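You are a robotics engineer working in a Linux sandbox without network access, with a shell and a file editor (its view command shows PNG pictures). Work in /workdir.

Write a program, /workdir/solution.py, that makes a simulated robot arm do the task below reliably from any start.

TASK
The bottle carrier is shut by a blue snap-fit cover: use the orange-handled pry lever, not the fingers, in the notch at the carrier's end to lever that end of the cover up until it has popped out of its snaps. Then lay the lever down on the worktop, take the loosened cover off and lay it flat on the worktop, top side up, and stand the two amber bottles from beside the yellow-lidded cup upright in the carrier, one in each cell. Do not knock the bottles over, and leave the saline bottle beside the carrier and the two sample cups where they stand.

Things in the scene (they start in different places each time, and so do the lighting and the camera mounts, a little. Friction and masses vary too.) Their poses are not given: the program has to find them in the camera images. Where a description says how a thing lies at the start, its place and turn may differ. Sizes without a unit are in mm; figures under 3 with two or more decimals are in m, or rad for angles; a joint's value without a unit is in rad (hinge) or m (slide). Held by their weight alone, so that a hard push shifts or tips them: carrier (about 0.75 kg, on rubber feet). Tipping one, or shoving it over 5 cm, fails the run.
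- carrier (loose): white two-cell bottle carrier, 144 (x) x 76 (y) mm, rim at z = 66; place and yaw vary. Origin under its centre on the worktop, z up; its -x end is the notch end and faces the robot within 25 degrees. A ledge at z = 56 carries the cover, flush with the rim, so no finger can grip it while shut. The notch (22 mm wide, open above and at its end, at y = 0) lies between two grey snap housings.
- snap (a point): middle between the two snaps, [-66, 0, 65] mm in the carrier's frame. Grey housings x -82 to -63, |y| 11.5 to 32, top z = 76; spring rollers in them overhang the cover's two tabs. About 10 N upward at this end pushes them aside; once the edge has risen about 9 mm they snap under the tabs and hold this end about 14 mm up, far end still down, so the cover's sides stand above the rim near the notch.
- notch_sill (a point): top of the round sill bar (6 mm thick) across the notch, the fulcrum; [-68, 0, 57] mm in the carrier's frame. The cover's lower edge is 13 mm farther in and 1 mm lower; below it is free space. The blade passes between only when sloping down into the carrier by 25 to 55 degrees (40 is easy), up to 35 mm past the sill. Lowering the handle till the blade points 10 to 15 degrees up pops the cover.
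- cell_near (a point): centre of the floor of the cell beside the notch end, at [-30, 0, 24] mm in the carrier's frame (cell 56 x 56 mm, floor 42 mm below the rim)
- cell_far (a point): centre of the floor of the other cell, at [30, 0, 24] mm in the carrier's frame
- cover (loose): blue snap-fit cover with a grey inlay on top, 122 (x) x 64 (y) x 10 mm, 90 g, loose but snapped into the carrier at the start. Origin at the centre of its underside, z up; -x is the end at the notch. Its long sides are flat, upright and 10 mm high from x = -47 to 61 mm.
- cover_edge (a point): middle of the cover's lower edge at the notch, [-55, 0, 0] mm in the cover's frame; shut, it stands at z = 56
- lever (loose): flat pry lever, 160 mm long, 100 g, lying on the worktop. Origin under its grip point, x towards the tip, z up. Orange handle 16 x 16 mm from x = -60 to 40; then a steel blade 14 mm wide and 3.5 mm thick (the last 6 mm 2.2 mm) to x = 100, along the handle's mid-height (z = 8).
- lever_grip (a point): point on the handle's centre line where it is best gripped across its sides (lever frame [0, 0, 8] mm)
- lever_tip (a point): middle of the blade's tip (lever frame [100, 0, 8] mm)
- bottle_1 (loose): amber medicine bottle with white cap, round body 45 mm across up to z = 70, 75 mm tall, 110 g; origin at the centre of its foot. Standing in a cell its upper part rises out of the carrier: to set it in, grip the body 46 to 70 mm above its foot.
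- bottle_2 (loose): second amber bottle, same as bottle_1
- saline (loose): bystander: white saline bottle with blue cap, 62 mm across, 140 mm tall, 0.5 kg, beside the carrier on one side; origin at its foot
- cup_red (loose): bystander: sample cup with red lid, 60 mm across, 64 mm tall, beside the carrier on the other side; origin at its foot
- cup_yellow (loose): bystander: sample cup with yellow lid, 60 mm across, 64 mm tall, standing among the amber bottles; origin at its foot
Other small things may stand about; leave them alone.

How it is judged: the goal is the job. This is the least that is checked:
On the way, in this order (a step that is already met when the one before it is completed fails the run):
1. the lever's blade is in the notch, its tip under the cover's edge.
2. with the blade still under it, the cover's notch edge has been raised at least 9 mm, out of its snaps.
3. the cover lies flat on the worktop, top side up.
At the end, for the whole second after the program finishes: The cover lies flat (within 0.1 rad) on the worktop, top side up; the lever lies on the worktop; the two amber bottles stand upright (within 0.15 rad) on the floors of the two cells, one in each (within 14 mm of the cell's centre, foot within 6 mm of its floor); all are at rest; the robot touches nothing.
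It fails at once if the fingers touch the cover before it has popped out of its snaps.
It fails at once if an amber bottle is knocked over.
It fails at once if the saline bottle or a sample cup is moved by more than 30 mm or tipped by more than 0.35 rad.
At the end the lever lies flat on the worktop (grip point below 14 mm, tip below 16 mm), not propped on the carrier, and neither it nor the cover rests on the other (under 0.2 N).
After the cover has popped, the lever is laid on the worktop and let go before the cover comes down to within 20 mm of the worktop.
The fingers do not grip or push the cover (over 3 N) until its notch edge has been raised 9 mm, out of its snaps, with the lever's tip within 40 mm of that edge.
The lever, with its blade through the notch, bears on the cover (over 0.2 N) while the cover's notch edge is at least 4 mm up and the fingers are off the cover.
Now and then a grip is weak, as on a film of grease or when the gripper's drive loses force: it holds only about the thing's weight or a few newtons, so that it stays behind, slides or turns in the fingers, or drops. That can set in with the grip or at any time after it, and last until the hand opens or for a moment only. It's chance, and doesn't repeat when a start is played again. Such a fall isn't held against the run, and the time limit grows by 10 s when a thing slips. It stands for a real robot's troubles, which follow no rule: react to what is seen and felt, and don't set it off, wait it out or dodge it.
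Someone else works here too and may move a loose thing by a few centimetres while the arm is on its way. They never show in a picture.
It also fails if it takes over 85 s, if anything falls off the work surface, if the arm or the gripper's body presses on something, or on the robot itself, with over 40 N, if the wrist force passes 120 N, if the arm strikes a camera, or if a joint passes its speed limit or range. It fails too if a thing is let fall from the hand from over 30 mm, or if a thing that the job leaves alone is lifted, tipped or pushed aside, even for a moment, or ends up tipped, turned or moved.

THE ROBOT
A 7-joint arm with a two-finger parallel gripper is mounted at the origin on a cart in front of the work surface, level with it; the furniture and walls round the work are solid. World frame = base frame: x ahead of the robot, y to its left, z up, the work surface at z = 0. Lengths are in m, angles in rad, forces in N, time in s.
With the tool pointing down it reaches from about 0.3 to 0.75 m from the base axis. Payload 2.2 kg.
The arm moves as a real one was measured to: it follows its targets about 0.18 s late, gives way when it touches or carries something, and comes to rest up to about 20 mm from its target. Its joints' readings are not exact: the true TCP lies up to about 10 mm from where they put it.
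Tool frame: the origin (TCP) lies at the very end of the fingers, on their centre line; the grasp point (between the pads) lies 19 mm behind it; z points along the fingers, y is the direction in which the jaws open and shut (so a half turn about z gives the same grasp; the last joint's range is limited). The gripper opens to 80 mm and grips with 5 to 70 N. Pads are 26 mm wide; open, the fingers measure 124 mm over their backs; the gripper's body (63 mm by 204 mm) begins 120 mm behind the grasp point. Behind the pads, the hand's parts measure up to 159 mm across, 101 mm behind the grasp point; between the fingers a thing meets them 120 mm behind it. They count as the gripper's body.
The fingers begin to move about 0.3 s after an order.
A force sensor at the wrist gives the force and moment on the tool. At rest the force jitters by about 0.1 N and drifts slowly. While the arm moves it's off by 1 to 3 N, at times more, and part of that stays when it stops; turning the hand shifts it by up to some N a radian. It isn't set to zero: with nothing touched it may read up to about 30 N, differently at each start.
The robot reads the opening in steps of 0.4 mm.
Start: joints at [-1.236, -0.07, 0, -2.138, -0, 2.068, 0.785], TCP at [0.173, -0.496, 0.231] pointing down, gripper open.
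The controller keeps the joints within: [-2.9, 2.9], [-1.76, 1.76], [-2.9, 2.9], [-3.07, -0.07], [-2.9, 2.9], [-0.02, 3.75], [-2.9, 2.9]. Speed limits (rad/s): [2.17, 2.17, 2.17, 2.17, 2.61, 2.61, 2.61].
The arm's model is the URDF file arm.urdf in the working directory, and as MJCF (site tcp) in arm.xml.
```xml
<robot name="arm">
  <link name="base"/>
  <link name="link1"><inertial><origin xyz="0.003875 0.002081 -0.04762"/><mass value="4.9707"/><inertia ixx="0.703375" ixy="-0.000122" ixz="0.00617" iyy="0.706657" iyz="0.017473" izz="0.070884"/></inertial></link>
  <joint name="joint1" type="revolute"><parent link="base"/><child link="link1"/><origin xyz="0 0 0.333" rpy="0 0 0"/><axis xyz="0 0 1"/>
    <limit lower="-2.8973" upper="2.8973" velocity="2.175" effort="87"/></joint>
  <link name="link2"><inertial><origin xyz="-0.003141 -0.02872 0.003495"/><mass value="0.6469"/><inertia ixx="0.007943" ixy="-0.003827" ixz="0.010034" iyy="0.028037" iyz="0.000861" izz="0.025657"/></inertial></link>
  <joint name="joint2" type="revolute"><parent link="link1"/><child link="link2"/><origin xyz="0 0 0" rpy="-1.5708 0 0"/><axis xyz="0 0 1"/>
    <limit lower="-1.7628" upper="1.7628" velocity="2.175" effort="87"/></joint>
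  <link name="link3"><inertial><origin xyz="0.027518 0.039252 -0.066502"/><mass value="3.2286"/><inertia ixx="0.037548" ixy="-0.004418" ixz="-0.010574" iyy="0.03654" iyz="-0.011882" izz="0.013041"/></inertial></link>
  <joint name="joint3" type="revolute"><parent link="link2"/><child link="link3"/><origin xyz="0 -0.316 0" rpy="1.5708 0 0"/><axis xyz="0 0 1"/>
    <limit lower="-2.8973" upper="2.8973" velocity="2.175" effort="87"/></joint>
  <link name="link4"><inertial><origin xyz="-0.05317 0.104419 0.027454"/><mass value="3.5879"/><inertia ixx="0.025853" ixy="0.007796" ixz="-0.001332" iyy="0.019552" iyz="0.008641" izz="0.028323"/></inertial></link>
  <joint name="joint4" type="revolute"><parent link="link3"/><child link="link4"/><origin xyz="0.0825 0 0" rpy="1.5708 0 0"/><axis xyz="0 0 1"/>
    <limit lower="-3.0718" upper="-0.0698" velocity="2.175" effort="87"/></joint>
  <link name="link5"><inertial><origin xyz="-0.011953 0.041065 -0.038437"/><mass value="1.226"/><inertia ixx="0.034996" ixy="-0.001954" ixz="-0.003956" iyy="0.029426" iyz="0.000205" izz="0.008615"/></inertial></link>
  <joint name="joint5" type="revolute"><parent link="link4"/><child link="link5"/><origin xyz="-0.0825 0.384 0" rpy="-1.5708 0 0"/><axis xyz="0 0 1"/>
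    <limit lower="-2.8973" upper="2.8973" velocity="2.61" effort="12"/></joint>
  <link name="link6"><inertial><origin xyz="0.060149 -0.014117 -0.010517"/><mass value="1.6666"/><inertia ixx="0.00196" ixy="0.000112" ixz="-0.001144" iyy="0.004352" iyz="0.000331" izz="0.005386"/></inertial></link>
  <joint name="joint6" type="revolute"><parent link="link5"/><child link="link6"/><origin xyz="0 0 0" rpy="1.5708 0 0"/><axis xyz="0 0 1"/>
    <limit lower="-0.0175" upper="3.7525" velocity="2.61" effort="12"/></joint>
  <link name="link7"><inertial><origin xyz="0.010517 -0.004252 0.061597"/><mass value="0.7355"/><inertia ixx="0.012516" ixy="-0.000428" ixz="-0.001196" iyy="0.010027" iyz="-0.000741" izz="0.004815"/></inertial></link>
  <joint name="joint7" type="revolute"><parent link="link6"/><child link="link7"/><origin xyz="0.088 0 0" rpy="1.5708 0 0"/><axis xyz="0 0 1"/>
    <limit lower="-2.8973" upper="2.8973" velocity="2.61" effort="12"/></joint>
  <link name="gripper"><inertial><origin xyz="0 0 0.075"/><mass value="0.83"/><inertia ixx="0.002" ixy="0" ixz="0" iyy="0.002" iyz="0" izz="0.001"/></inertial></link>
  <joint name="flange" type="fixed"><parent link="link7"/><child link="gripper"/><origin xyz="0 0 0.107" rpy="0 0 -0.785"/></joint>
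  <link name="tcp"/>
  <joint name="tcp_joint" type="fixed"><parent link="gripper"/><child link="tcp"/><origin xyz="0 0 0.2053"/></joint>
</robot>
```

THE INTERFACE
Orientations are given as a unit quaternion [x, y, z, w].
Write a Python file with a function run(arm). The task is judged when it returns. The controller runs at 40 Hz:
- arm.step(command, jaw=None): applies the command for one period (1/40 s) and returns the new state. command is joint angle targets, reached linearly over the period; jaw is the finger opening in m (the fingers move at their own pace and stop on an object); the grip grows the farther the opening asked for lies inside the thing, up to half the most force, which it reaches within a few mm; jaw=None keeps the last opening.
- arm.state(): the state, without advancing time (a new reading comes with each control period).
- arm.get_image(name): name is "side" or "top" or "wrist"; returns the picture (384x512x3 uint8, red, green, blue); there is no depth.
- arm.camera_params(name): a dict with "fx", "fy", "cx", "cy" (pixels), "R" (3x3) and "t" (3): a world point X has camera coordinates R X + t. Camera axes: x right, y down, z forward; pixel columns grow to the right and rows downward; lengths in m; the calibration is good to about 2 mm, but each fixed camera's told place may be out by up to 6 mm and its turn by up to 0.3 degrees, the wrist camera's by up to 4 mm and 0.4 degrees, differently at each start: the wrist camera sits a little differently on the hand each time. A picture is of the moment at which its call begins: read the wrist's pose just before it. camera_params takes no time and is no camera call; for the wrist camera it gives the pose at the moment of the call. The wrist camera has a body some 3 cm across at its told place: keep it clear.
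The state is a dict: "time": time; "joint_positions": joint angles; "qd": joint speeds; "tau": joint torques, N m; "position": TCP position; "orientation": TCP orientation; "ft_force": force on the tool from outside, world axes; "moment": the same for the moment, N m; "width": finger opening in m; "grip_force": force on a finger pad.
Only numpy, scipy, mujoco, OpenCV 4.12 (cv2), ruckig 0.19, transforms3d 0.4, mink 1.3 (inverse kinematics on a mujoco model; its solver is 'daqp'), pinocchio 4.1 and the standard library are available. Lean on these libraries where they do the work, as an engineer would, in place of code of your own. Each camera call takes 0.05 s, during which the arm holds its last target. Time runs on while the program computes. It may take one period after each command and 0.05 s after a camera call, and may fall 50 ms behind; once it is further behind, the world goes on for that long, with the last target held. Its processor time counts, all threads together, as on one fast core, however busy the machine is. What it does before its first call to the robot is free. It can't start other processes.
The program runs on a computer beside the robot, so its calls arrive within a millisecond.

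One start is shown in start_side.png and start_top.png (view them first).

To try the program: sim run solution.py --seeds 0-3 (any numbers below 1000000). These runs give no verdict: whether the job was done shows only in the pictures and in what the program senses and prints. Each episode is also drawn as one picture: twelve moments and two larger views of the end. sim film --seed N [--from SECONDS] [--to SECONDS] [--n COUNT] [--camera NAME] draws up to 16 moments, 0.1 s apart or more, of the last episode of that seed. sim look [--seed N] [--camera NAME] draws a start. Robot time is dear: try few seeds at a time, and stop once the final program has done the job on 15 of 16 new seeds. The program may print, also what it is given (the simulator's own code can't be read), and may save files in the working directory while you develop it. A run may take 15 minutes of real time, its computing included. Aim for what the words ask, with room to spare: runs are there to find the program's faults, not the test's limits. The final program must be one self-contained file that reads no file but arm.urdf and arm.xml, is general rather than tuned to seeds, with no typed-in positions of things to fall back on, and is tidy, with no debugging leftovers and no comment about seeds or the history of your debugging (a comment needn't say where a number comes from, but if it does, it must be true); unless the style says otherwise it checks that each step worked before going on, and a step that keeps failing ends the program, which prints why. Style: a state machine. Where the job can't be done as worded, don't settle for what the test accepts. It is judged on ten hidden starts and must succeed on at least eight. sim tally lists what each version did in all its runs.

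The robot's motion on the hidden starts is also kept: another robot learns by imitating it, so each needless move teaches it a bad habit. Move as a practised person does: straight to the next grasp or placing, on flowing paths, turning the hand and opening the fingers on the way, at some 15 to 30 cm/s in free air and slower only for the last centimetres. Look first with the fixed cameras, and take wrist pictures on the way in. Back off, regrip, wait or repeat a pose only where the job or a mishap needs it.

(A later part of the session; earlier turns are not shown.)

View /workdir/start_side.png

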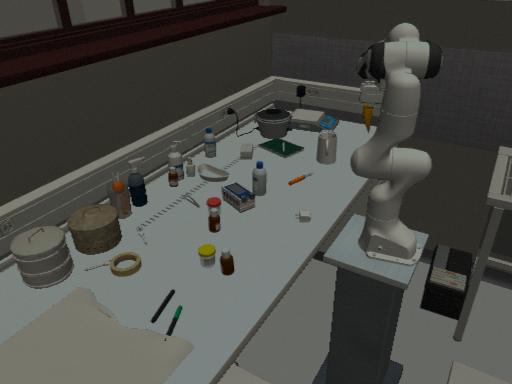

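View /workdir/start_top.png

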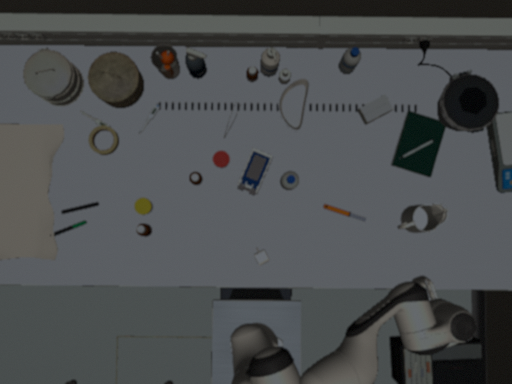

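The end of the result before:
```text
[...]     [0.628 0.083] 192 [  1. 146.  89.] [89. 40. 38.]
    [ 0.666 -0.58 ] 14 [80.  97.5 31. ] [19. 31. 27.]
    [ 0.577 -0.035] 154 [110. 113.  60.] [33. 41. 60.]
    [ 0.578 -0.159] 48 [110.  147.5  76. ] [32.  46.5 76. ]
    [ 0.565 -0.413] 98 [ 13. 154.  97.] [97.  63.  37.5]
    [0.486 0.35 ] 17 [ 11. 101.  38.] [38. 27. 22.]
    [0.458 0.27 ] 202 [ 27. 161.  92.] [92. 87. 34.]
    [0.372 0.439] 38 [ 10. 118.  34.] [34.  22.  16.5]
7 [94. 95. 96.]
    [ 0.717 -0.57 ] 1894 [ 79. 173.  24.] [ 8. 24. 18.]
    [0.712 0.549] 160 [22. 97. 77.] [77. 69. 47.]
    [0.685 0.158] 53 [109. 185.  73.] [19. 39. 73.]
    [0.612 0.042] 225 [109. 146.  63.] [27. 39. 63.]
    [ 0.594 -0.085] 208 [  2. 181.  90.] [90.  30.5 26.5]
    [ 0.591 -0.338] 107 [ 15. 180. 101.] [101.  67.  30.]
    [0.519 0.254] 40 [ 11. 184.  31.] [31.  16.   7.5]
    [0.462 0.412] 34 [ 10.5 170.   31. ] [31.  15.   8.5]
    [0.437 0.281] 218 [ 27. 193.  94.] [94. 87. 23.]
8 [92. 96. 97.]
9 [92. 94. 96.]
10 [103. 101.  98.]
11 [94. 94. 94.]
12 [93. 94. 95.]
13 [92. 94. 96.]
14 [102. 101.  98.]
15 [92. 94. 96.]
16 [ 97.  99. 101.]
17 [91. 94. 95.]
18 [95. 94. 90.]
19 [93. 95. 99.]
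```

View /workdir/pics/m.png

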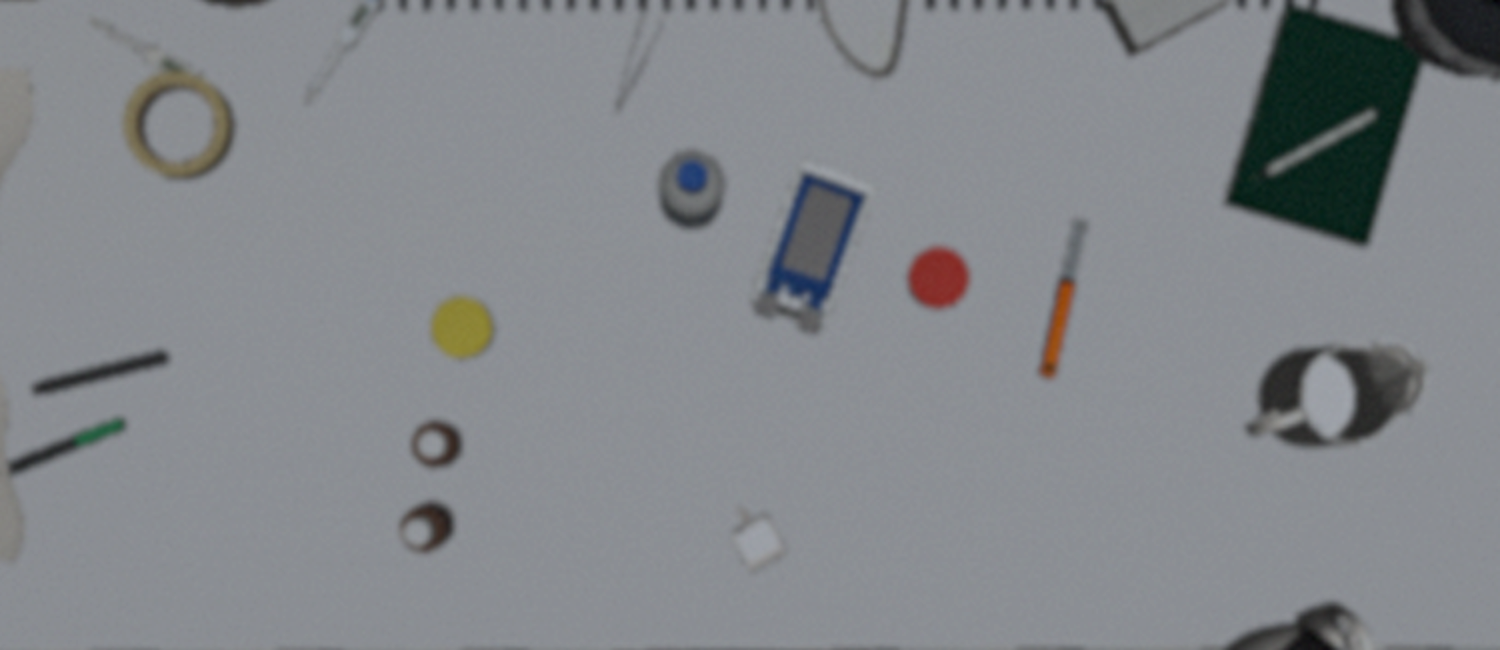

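```bash
cd /workdir; cat > explore.py <<'E'
import numpy as np, cv2, pickle, mujoco, mink
from scipy.spatial.transform import Rotation as Ro
m=mujoco.MjModel.from_xml_path('arm.xml'); cfg=mink.Configuration(m)
ft=mink.FrameTask('tcp','site',1.,.3); pt=mink.PostureTask(m,np.array([0,0,.01,0,0,0,0])+1e-4); pt.set_target(np.array([0,0,0,-2,0,2,.785]))
def rot(yaw,pitch): return Ro.from_euler('ZY',[yaw,pitch]).as_matrix()@np.diag([1,-1,-1.])
def ik(x):
    ft.set_target(mink.SE3.from_rotation_and_translation(mink.SO3.from_matrix(rot(x[3],x[4])),x[:3]))
    for i in range(2): cfg.integrate_inplace(mink.solve_ik(cfg,[ft,pt],1.,'daqp',1e-6),1.)
    return cfg.q.copy()
def run(arm):
    s=arm.state(); cfg.update(s['joint_positions']); log=[]; pics=[]
    x=np.r_[s['position'],-1.236,0]
    def pic():
        st=arm.state(); p=arm.camera_params('wrist'); pics.append((arm.get_image('wrist'),p,st))
    def go(g,T,hold=.8,jaw=None,mid=False):
        nonlocal x
        g=np.array(g,float); n=int(T*40)
        for i in range(1,n+1+int(hold*40)):
            u=min(i/n,1); xx=x+(g-x)*u**3*(10-15*u+6*u*u); q=ik(xx); st=arm.step(q,jaw); log.append((q,xx,st))
            if mid and i==n//2+5: pic()
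        x=g; pic()
    go([.511,-.305,.16,1.45,0],2.2,mid=True)
    go([.511,-.305,.06,1.45,0],1,mid=True)
    go([.511,-.305,.035,1.45,0],.6,jaw=.04)
    go([.511,-.305,.2,1.45,0],1,jaw=0.016)
    go([.42,.025,.2,.05,0],1.8)
    go([.43,.025,.16,.05,.4],1.2,jaw=0.0)
    go([.45,.025,.12,.05,.7],1,jaw=.016)
    go([.452,.028,.118,.05,.7],.5)
    go([.42,.025,.12,.05,-.2],2)
    go([.55,.029,.17,.05,0],1.2,jaw=.08)
    go([.53,.029,.11,.05,0],1.)
    go([.492,.298,.2,.5,0],1.5,mid=True)
    go([.492,.298,.13,.5,0],.8)
    go([.45,.374,.13,.5,0],.8)
    for k in range(4): go(x+[.003,.003,.003,0,0],.4,.4)
    pickle.dump((log,pics),open('data/explore.pkl','wb'))
E
sim run explore.py --seeds 3; python - <<'E'
import pickle,cv2,numpy as np
log,pics=pickle.load(open('data/explore.pkl','rb'))
ims=[p[0] for p in pics[:16]]
cv2.imwrite('pics/m.png',np.vstack([np.hstack(ims[i:i+4]) for i in range(0,16,4)])[...,::-1])
E
```

View /workdir/pics/m.png

```text
seed 3: ran (33.35 s)
  peaks (forces smoothed over 0.04 s; joint_speed as a share of its limit): {'wrist_N': 1.81, 'joint_speed': 0.79}; upsets: ['lever was moved 25 mm at 1.3 s']
seed 3 drawn, picture: /workdir/pics/film_23_3.png
1 run
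```

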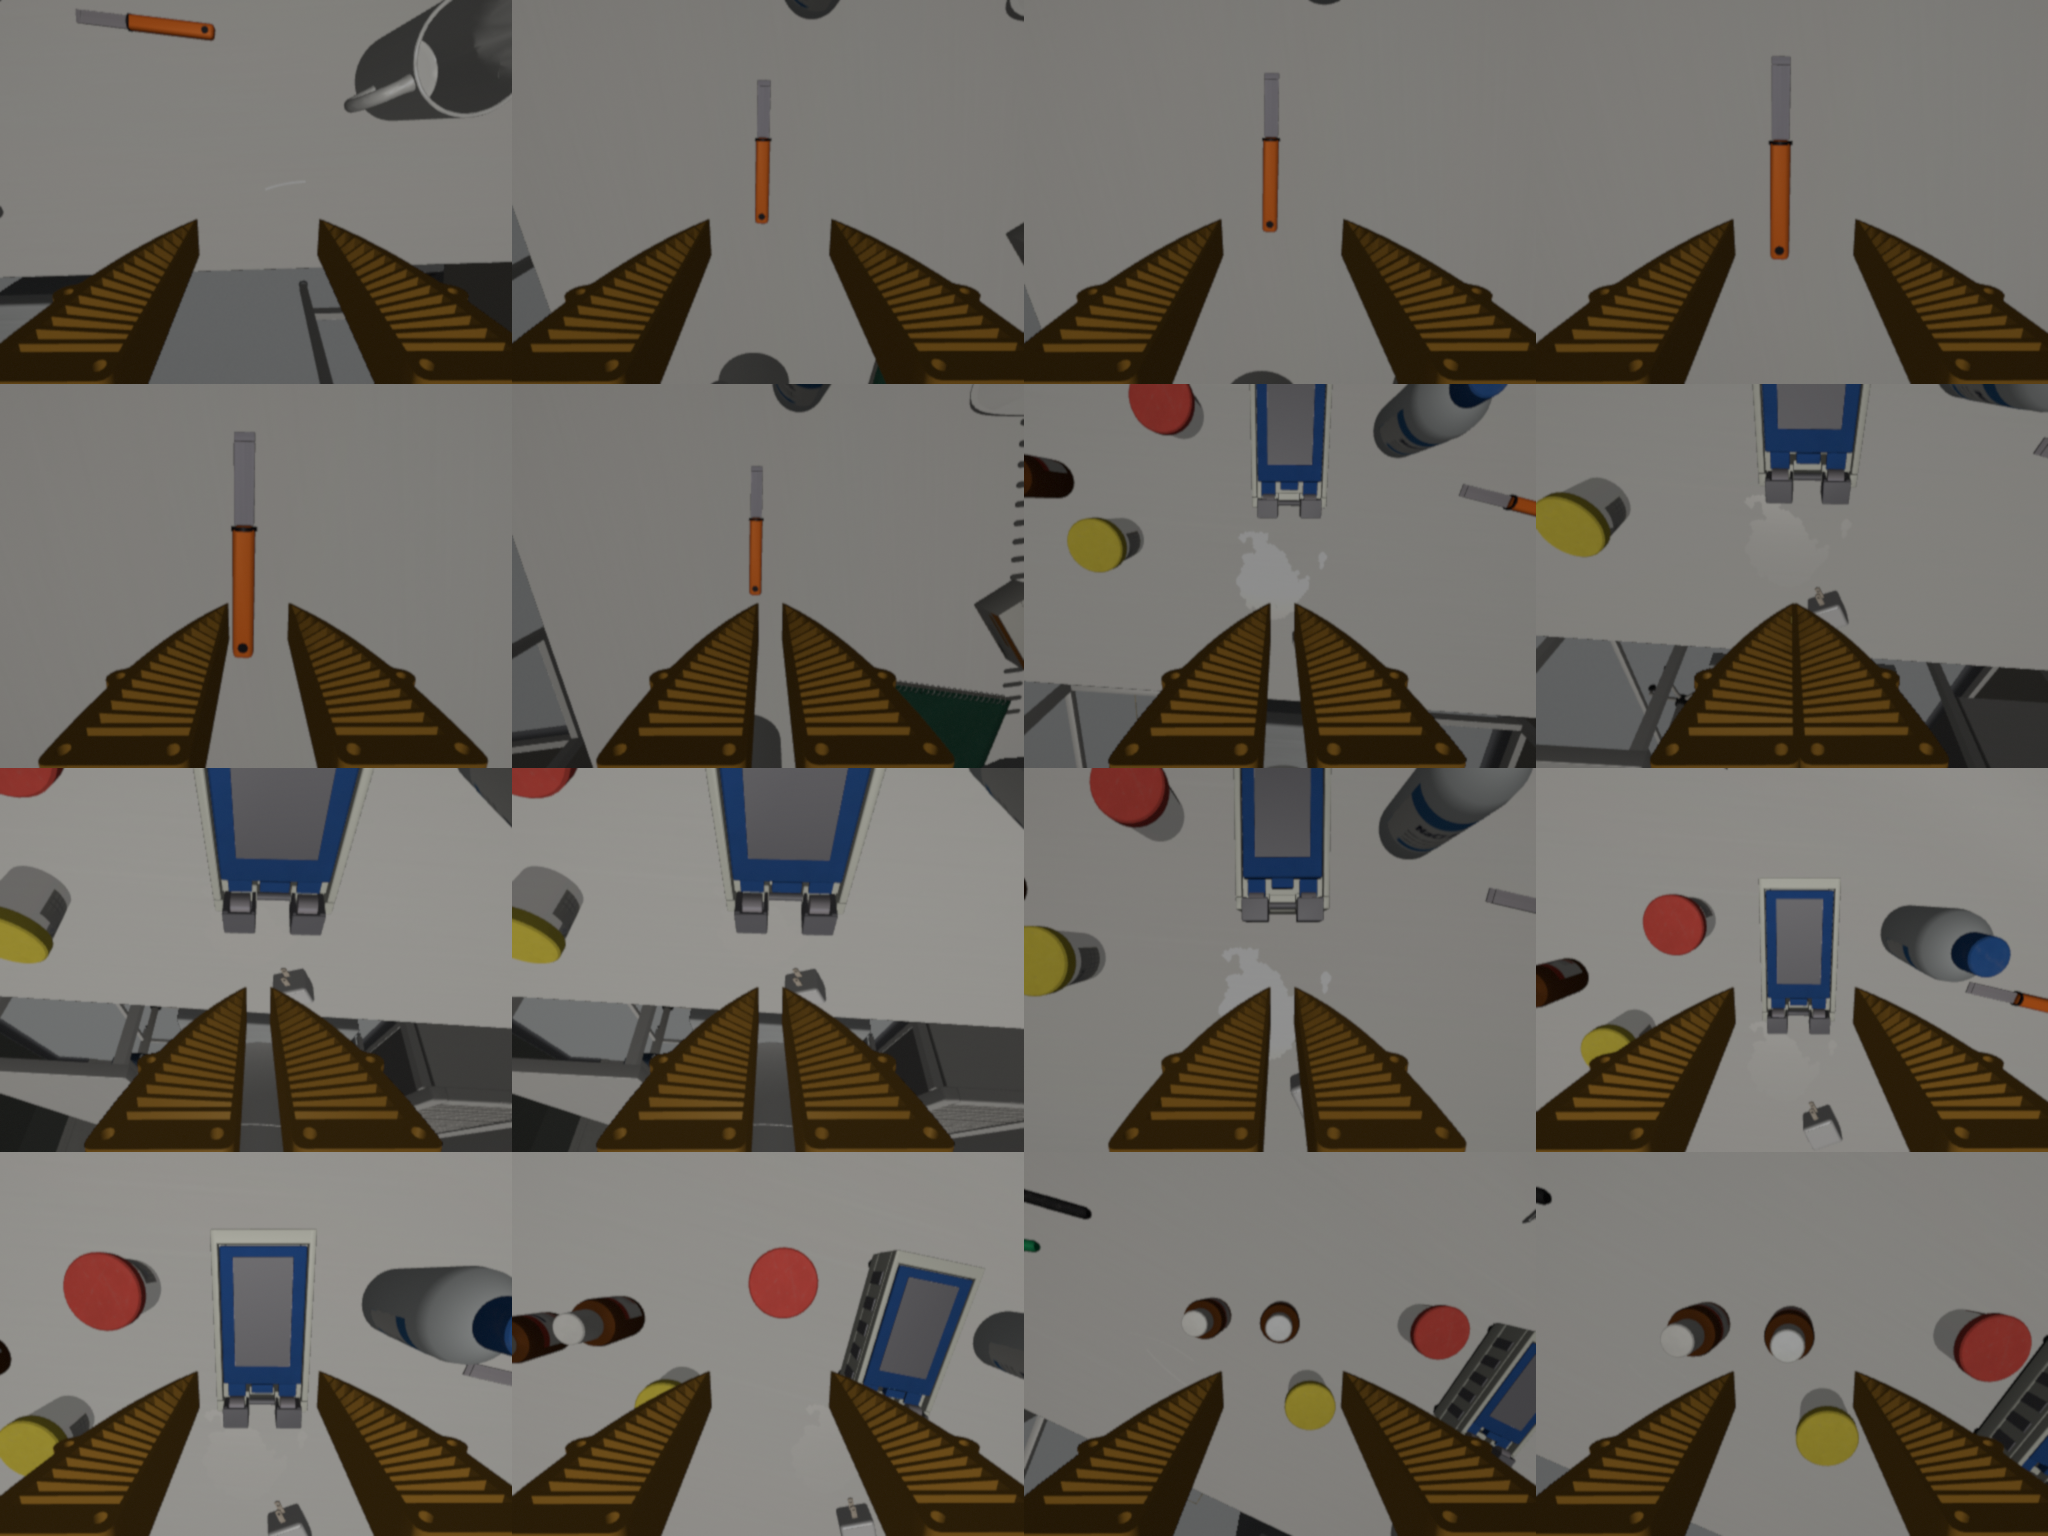

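```bash
cd /workdir; cat > plot.py <<'E'
import cv2,numpy as np
COL=[(0,0,220),(0,160,0),(220,0,0),(0,160,200),(200,0,200),(200,160,0),(0,0,0)]
def plot(panels,fn='pics/p.png',W=1800,H=220):
    out=[]
    for name,t,Y in panels:
        Y=np.array(Y,float).reshape(len(t),-1); im=np.full((H,W,3),255,'u1'); lo,hi=np.nanmin(Y),np.nanmax(Y); hi+=1e-9
        fx=lambda t_:(60+(t_-t[0])/(t[-1]-t[0])*(W-70)); fy=lambda y:(H-15-(y-lo)/(hi-lo)*(H-30))
        for k in np.arange(np.ceil(t[0]),t[-1]): cv2.line(im,(int(fx(k)),0),(int(fx(k)),H),(230,230,230)); cv2.putText(im,'%d'%k,(int(fx(k)),H-2),0,.35,(0,0,0))
        for y in list(np.linspace(lo,hi,5))+([0] if lo<0<hi else []): cv2.line(im,(60,int(fy(y))),(W,int(fy(y))),(150,150,150) if y==0 else (230,230,230)); cv2.putText(im,'%.3g'%y,(0,int(fy(y))+4),0,.4,(0,0,0))
        for j in range(Y.shape[1]): cv2.polylines(im,[np.c_[fx(np.array(t)),fy(Y[:,j])].astype('i4')],False,COL[j%7],1,cv2.LINE_AA)
        cv2.putText(im,name,(70,14),0,.5,(0,0,0)); out.append(im)
    cv2.imwrite(fn,np.vstack(out))
E
python - <<'E'
import pickle,cv2,numpy as np
from plot import plot
log,pics=pickle.load(open('data/explore.pkl','rb'))
t=np.array([l[2]['time'] for l in log]); qc=np.array([l[0] for l in log]); X=np.array([l[1] for l in log])
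g=lambda k:np.array([l[2][k] for l in log])
q=g('joint_positions')
plot([('qd',t,g('qd')),('qc-q',t,np.clip(qc-q,-.08,.08)),('pos err',t,np.clip(X[:,:3]-g('position'),-.03,.03)),('F',t,g('ft_force')-g('ft_force')[0]),('M',t,g('moment')-g('moment')[0]),('w',t,g('width'))])
def z(i,x0,y0,w=200,h=200,f=4): return np.clip(cv2.resize(pics[i][0][y0:y0+h,x0:x0+w],None,fx=f,fy=f,interpolation=cv2.INTER_CUBIC)*1.5,0,255).astype('u1')
cv2.imwrite('pics/m.png',np.vstack([np.hstack([z(12,160,75),z(8,170,0)]),np.hstack([z(10,160,0),z(15,110,100)])])[...,::-1])
E
```

View /workdir/pics/m.png

View /workdir/pics/p.png

View /workdir/pics/film_23_3.png

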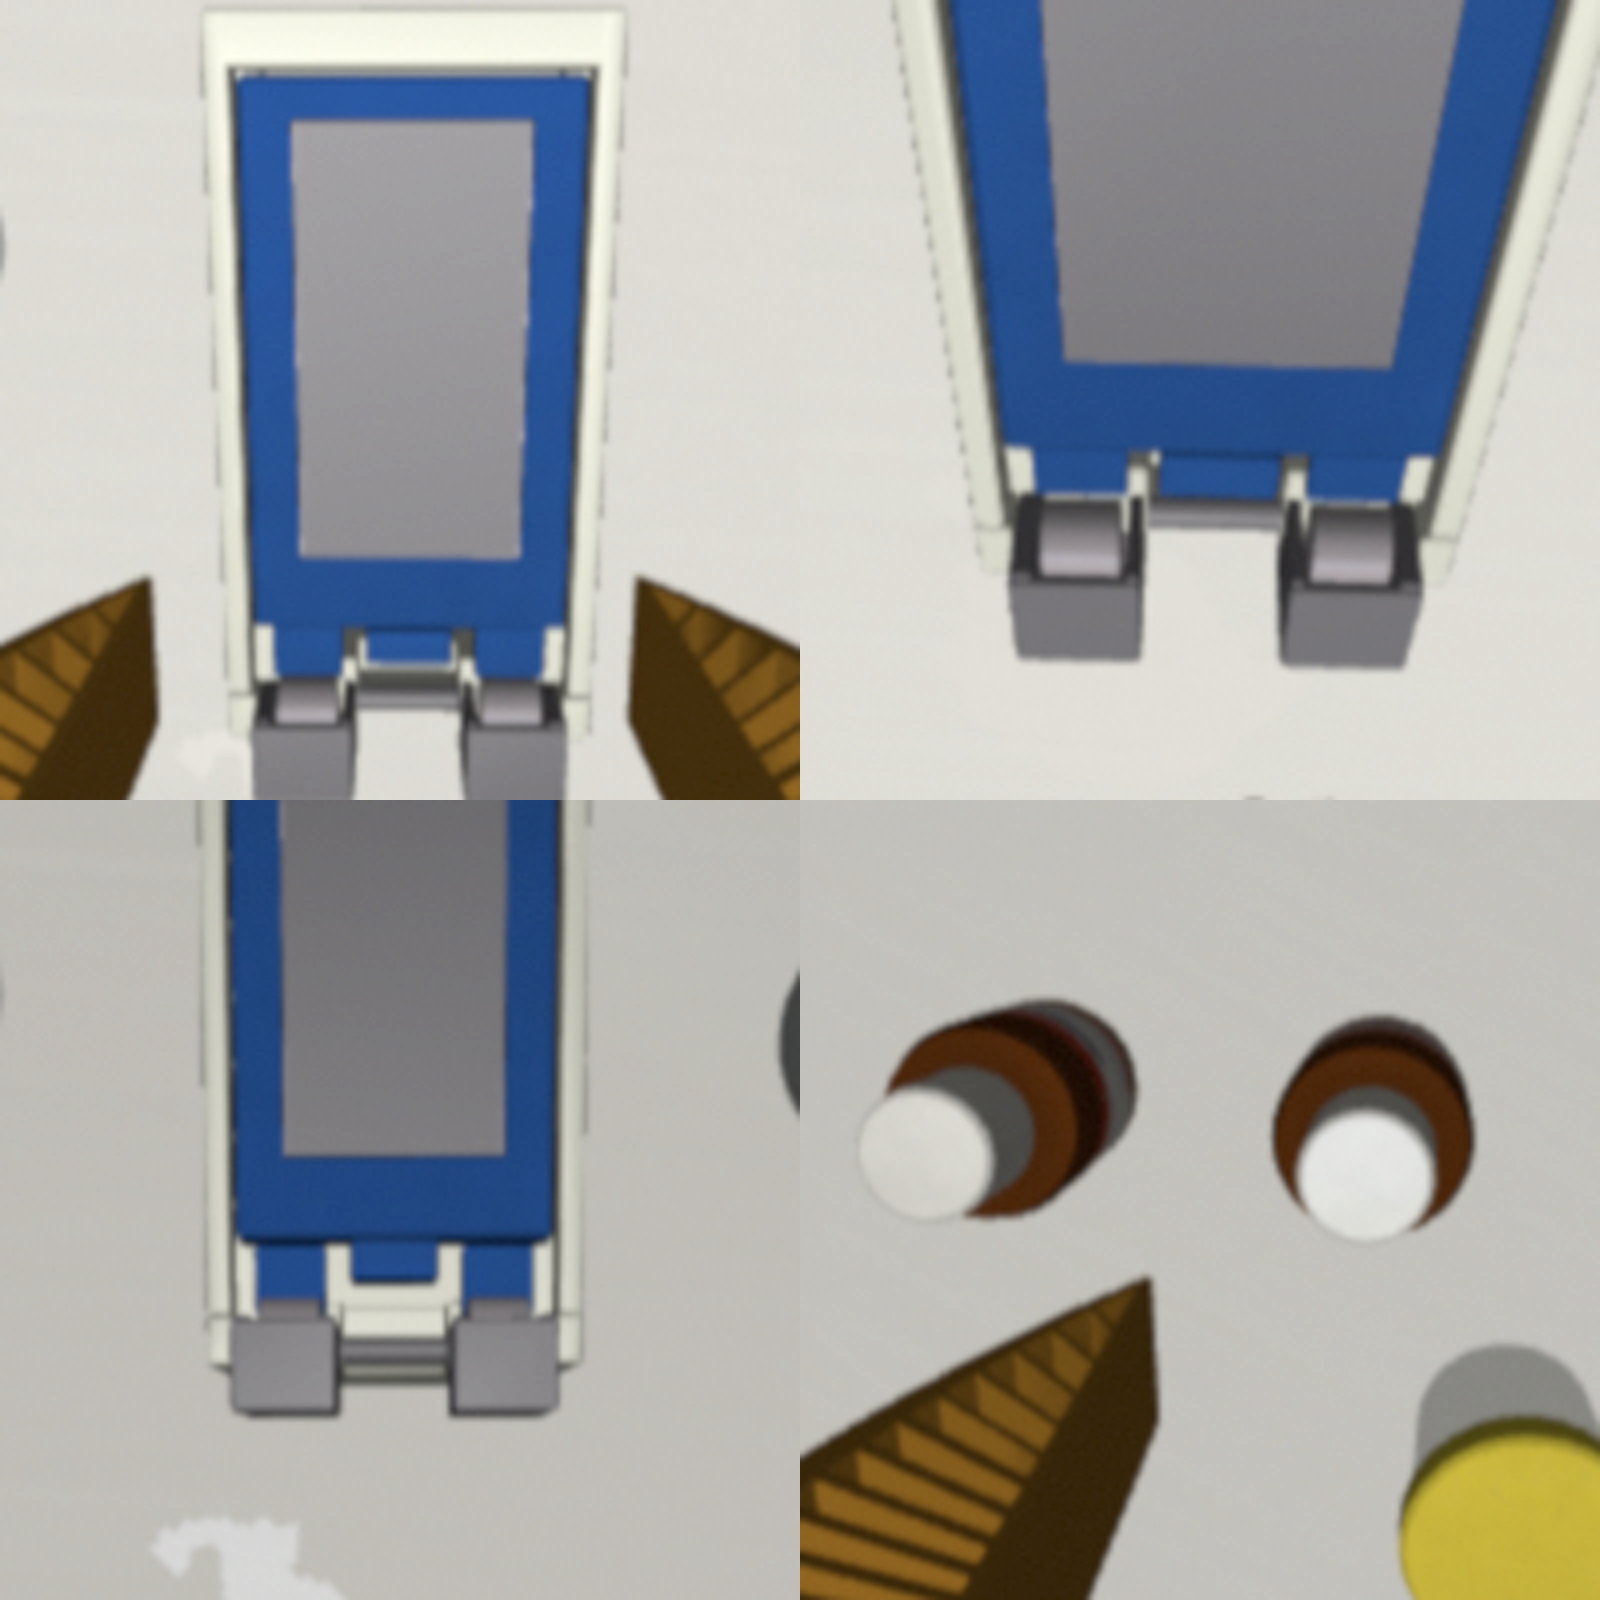

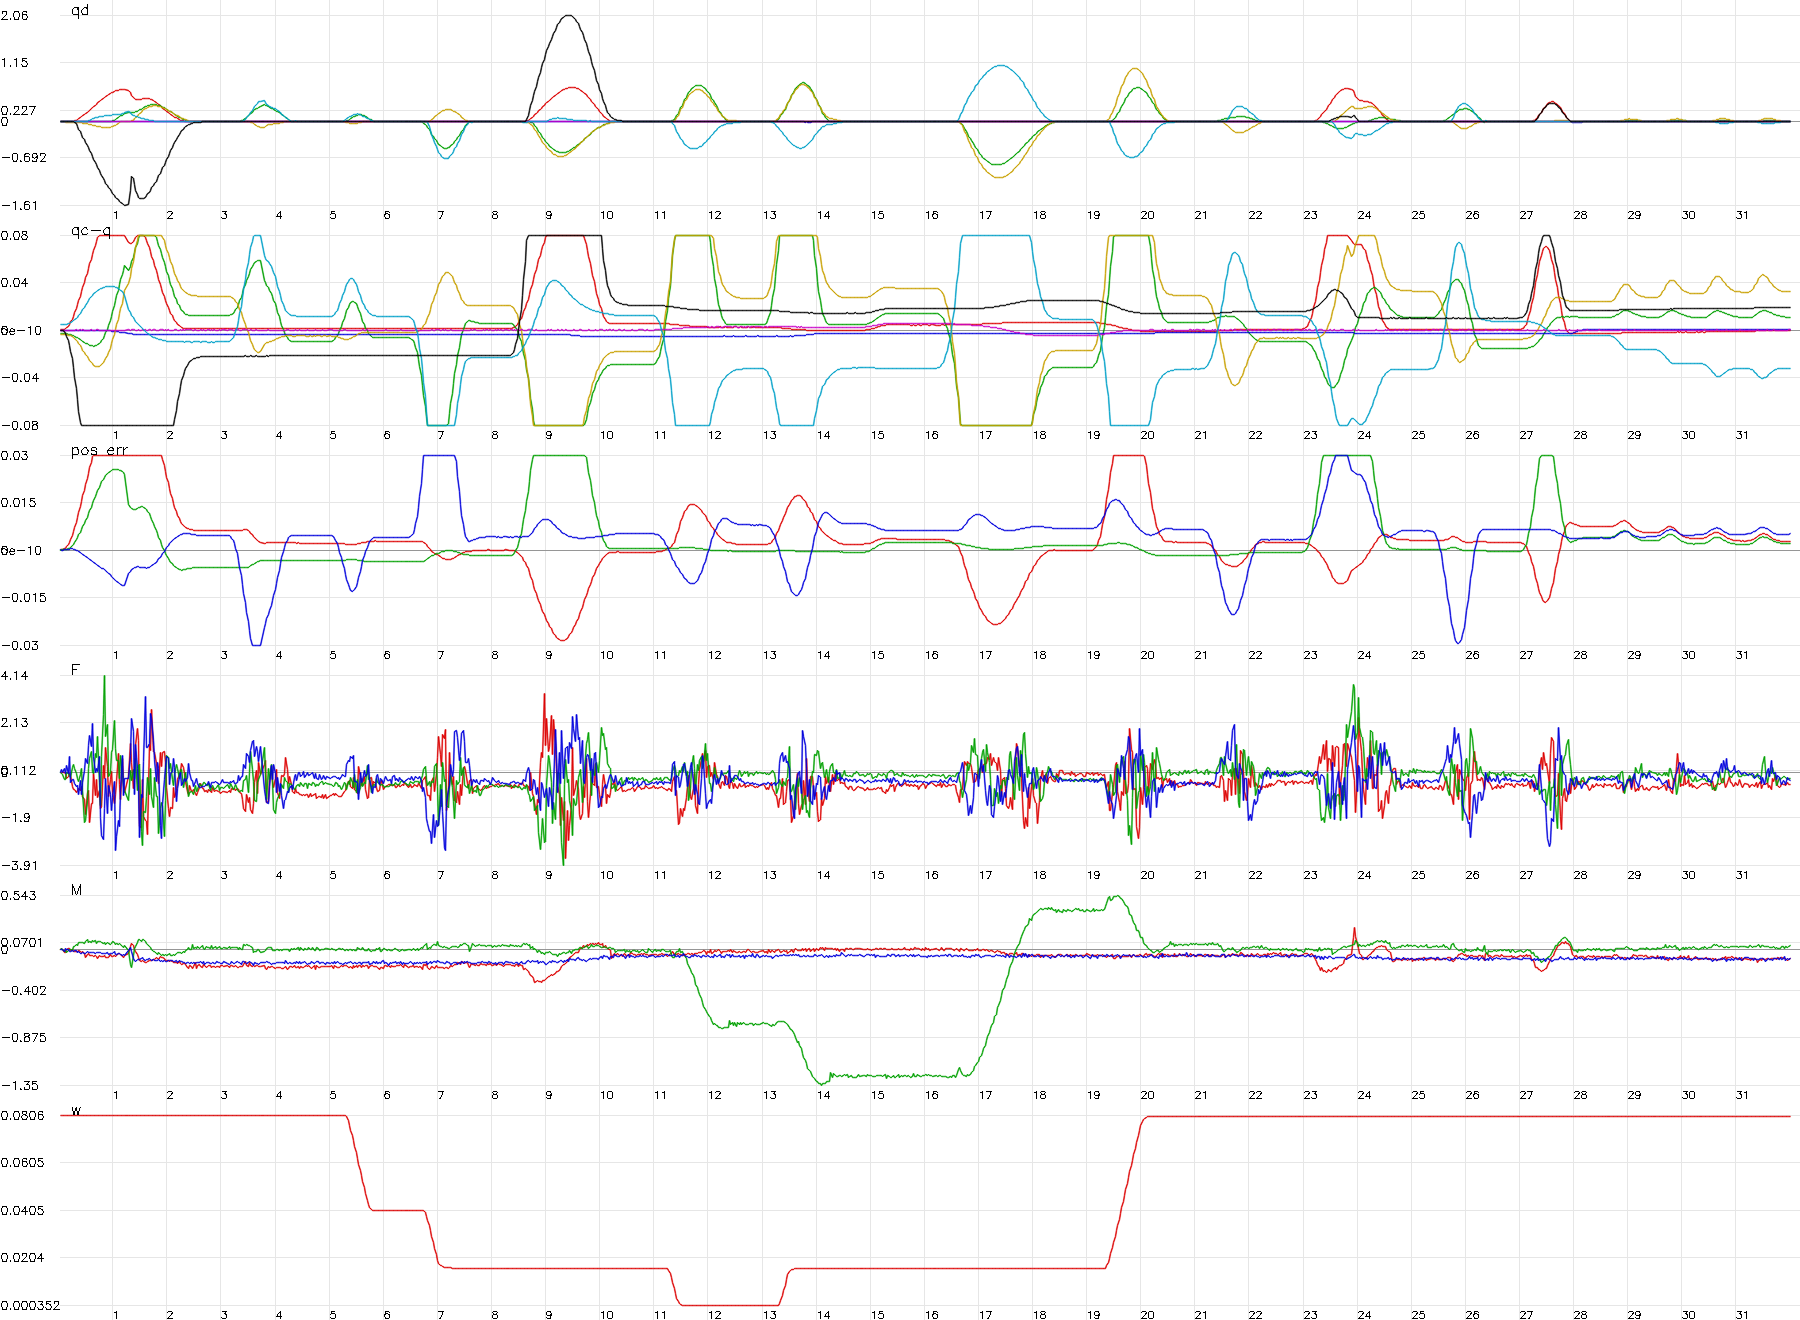

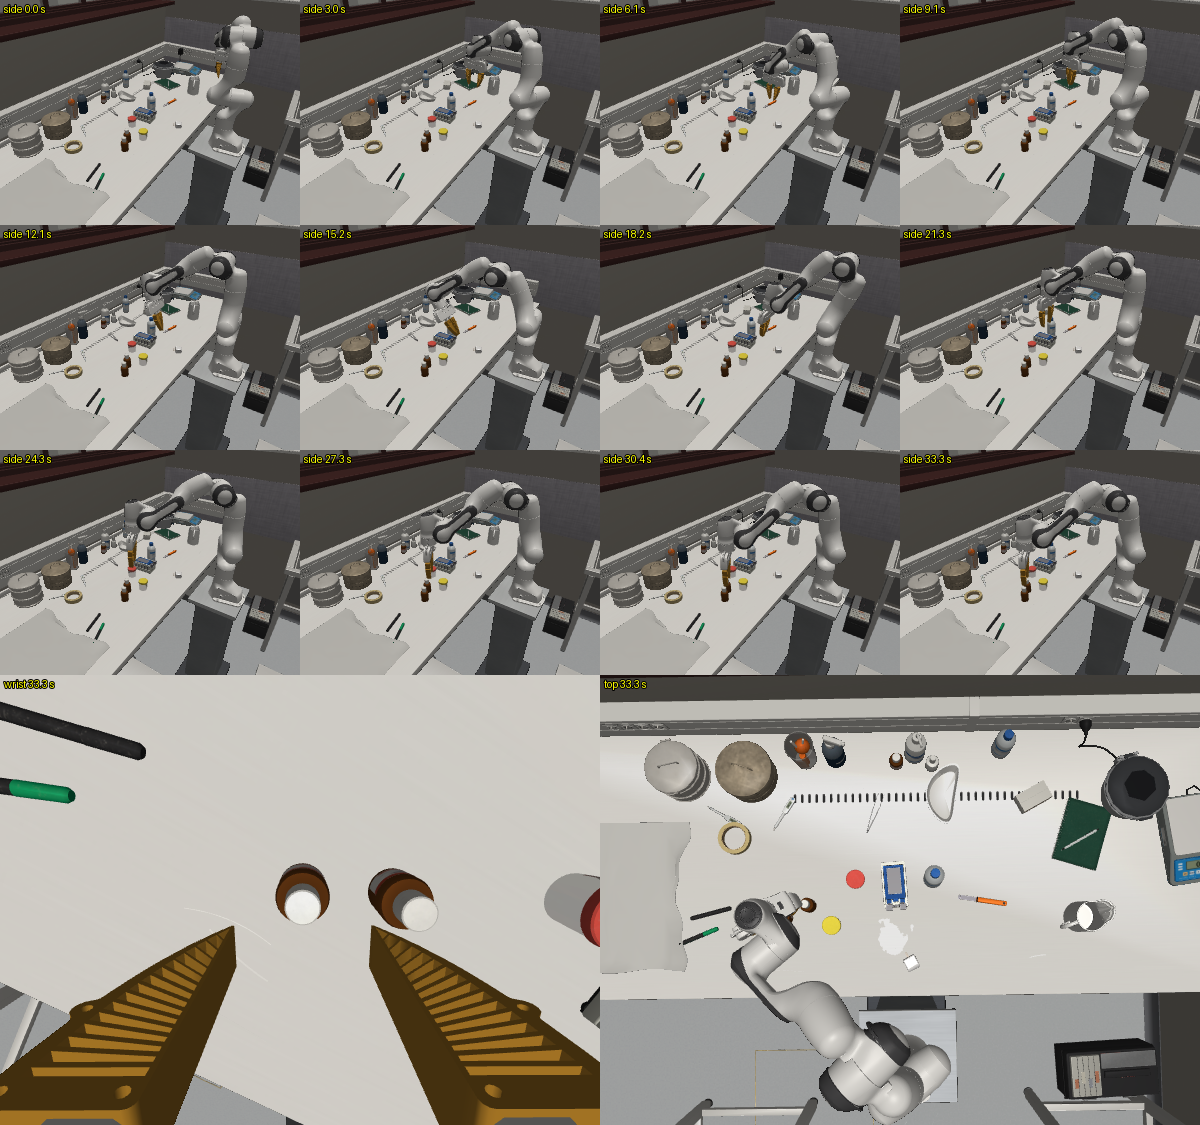

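```bash
cd /workdir; cat > ident.py <<'E'
import pickle,numpy as np,mujoco
from plot import plot
np.set_printoptions(precision=3,suppress=True,linewidth=160)
log,pics=pickle.load(open('data/explore.pkl','rb'))
t=np.array([l[2]['time'] for l in log]); qc=np.array([l[0] for l in log])
g=lambda k:np.array([l[2][k] for l in log])
q=g('joint_positions');qd=g('qd');tau=g('tau')
m=mujoco.MjModel.from_xml_path('arm.xml'); d=mujoco.MjData(m)
qdd=np.gradient(qd,t,axis=0)
G=[];I=[];Js=[]
for i in range(len(t)):
    d.qpos[:]=q[i]; d.qvel[:]=0; d.qacc[:]=0; mujoco.mj_inverse(m,d); G.append(d.qfrc_inverse.copy())
    d.qvel[:]=qd[i]; d.qacc[:]=qdd[i]; mujoco.mj_inverse(m,d); I.append(d.qfrc_inverse-G[-1])
    J=np.zeros((6,7)); mujoco.mj_jacBody(m,d,J[:3],J[3:],m.body('gripper').id); Js.append(J)
G=np.array(G);I=np.array(I);Js=np.array(Js)
plot([('tau-G %d'%j,t,np.c_[(tau-G)[:,j],I[:,j],np.sign(qd[:,j])*(abs(qd[:,j])>.01)]) for j in range(7)],H=170)
for delay in [0,.5,1,1.5,2,3]:
  e=np.array([np.interp(t-delay*.025,t,qc[:,j]) for j in range(7)]).T-q
  A=[];b=[]
  for i in range(len(t)):
    J=Js[i]; Jp=J[:3];Jr=J[3:]
    A.append(np.c_[np.diag(e[i]),Jp.T@Jp@e[i],Jr.T@Jr@e[i],-np.diag(qd[i]),-Jp.T@Jp@qd[i],-Jr.T@Jr@qd[i]]); b.append(tau[i]-G[i])
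  A=np.vstack(A);b=np.hstack(b); x=np.linalg.lstsq(A,b,rcond=None)[0]; print(delay,x,(A@x-b).reshape(-1,7).std(0))
E
python ident.py
```

View /workdir/pics/p.png

```text
0 [ -5.149  14.768  63.592  21.967  45.443  20.623   7.908 313.526  12.095  -0.235   2.898 -23.513   5.742  -0.528   2.822   1.211  44.263   2.355] [0.265 0.312 0.304 0.387 0.061 0.167 0.17 ]
0.5 [  0.669  16.768  59.682  23.181  45.63   21.744   8.56  331.233  12.91    0.668   3.367 -20.067   5.893  -0.897   2.798   1.24   43.495   2.356] [0.231 0.265 0.258 0.324 0.05  0.138 0.141]
1 [  8.499  19.242  55.881  24.222  45.769  22.826   9.179 349.146  13.639   1.723   3.912 -15.915   5.979  -1.157   2.739   1.248  42.366   2.322] [0.189 0.21  0.206 0.253 0.04  0.108 0.108]
1.5 [ 18.052  21.963  52.692  24.963  45.89   23.734   9.596 365.662  14.263   2.838   4.442  -9.106   5.956  -1.239   2.616   1.205  40.609   2.255] [0.141 0.153 0.153 0.181 0.031 0.081 0.076]
2 [ 29.59   25.157  49.804  25.372  45.938  24.57    9.93  381.809  14.717   3.966   5.015  -1.457   5.846  -1.182   2.456   1.138  38.449   2.147] [0.086 0.092 0.1   0.107 0.025 0.054 0.045]
3 [ 52.531  32.118  46.465  24.953  45.813  25.894  10.284 408.798  14.814   5.408   5.992  20.966   5.316  -1.032   2.007   0.933  32.502   1.8  ] [0.127 0.112 0.117 0.107 0.028 0.036 0.049]
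```

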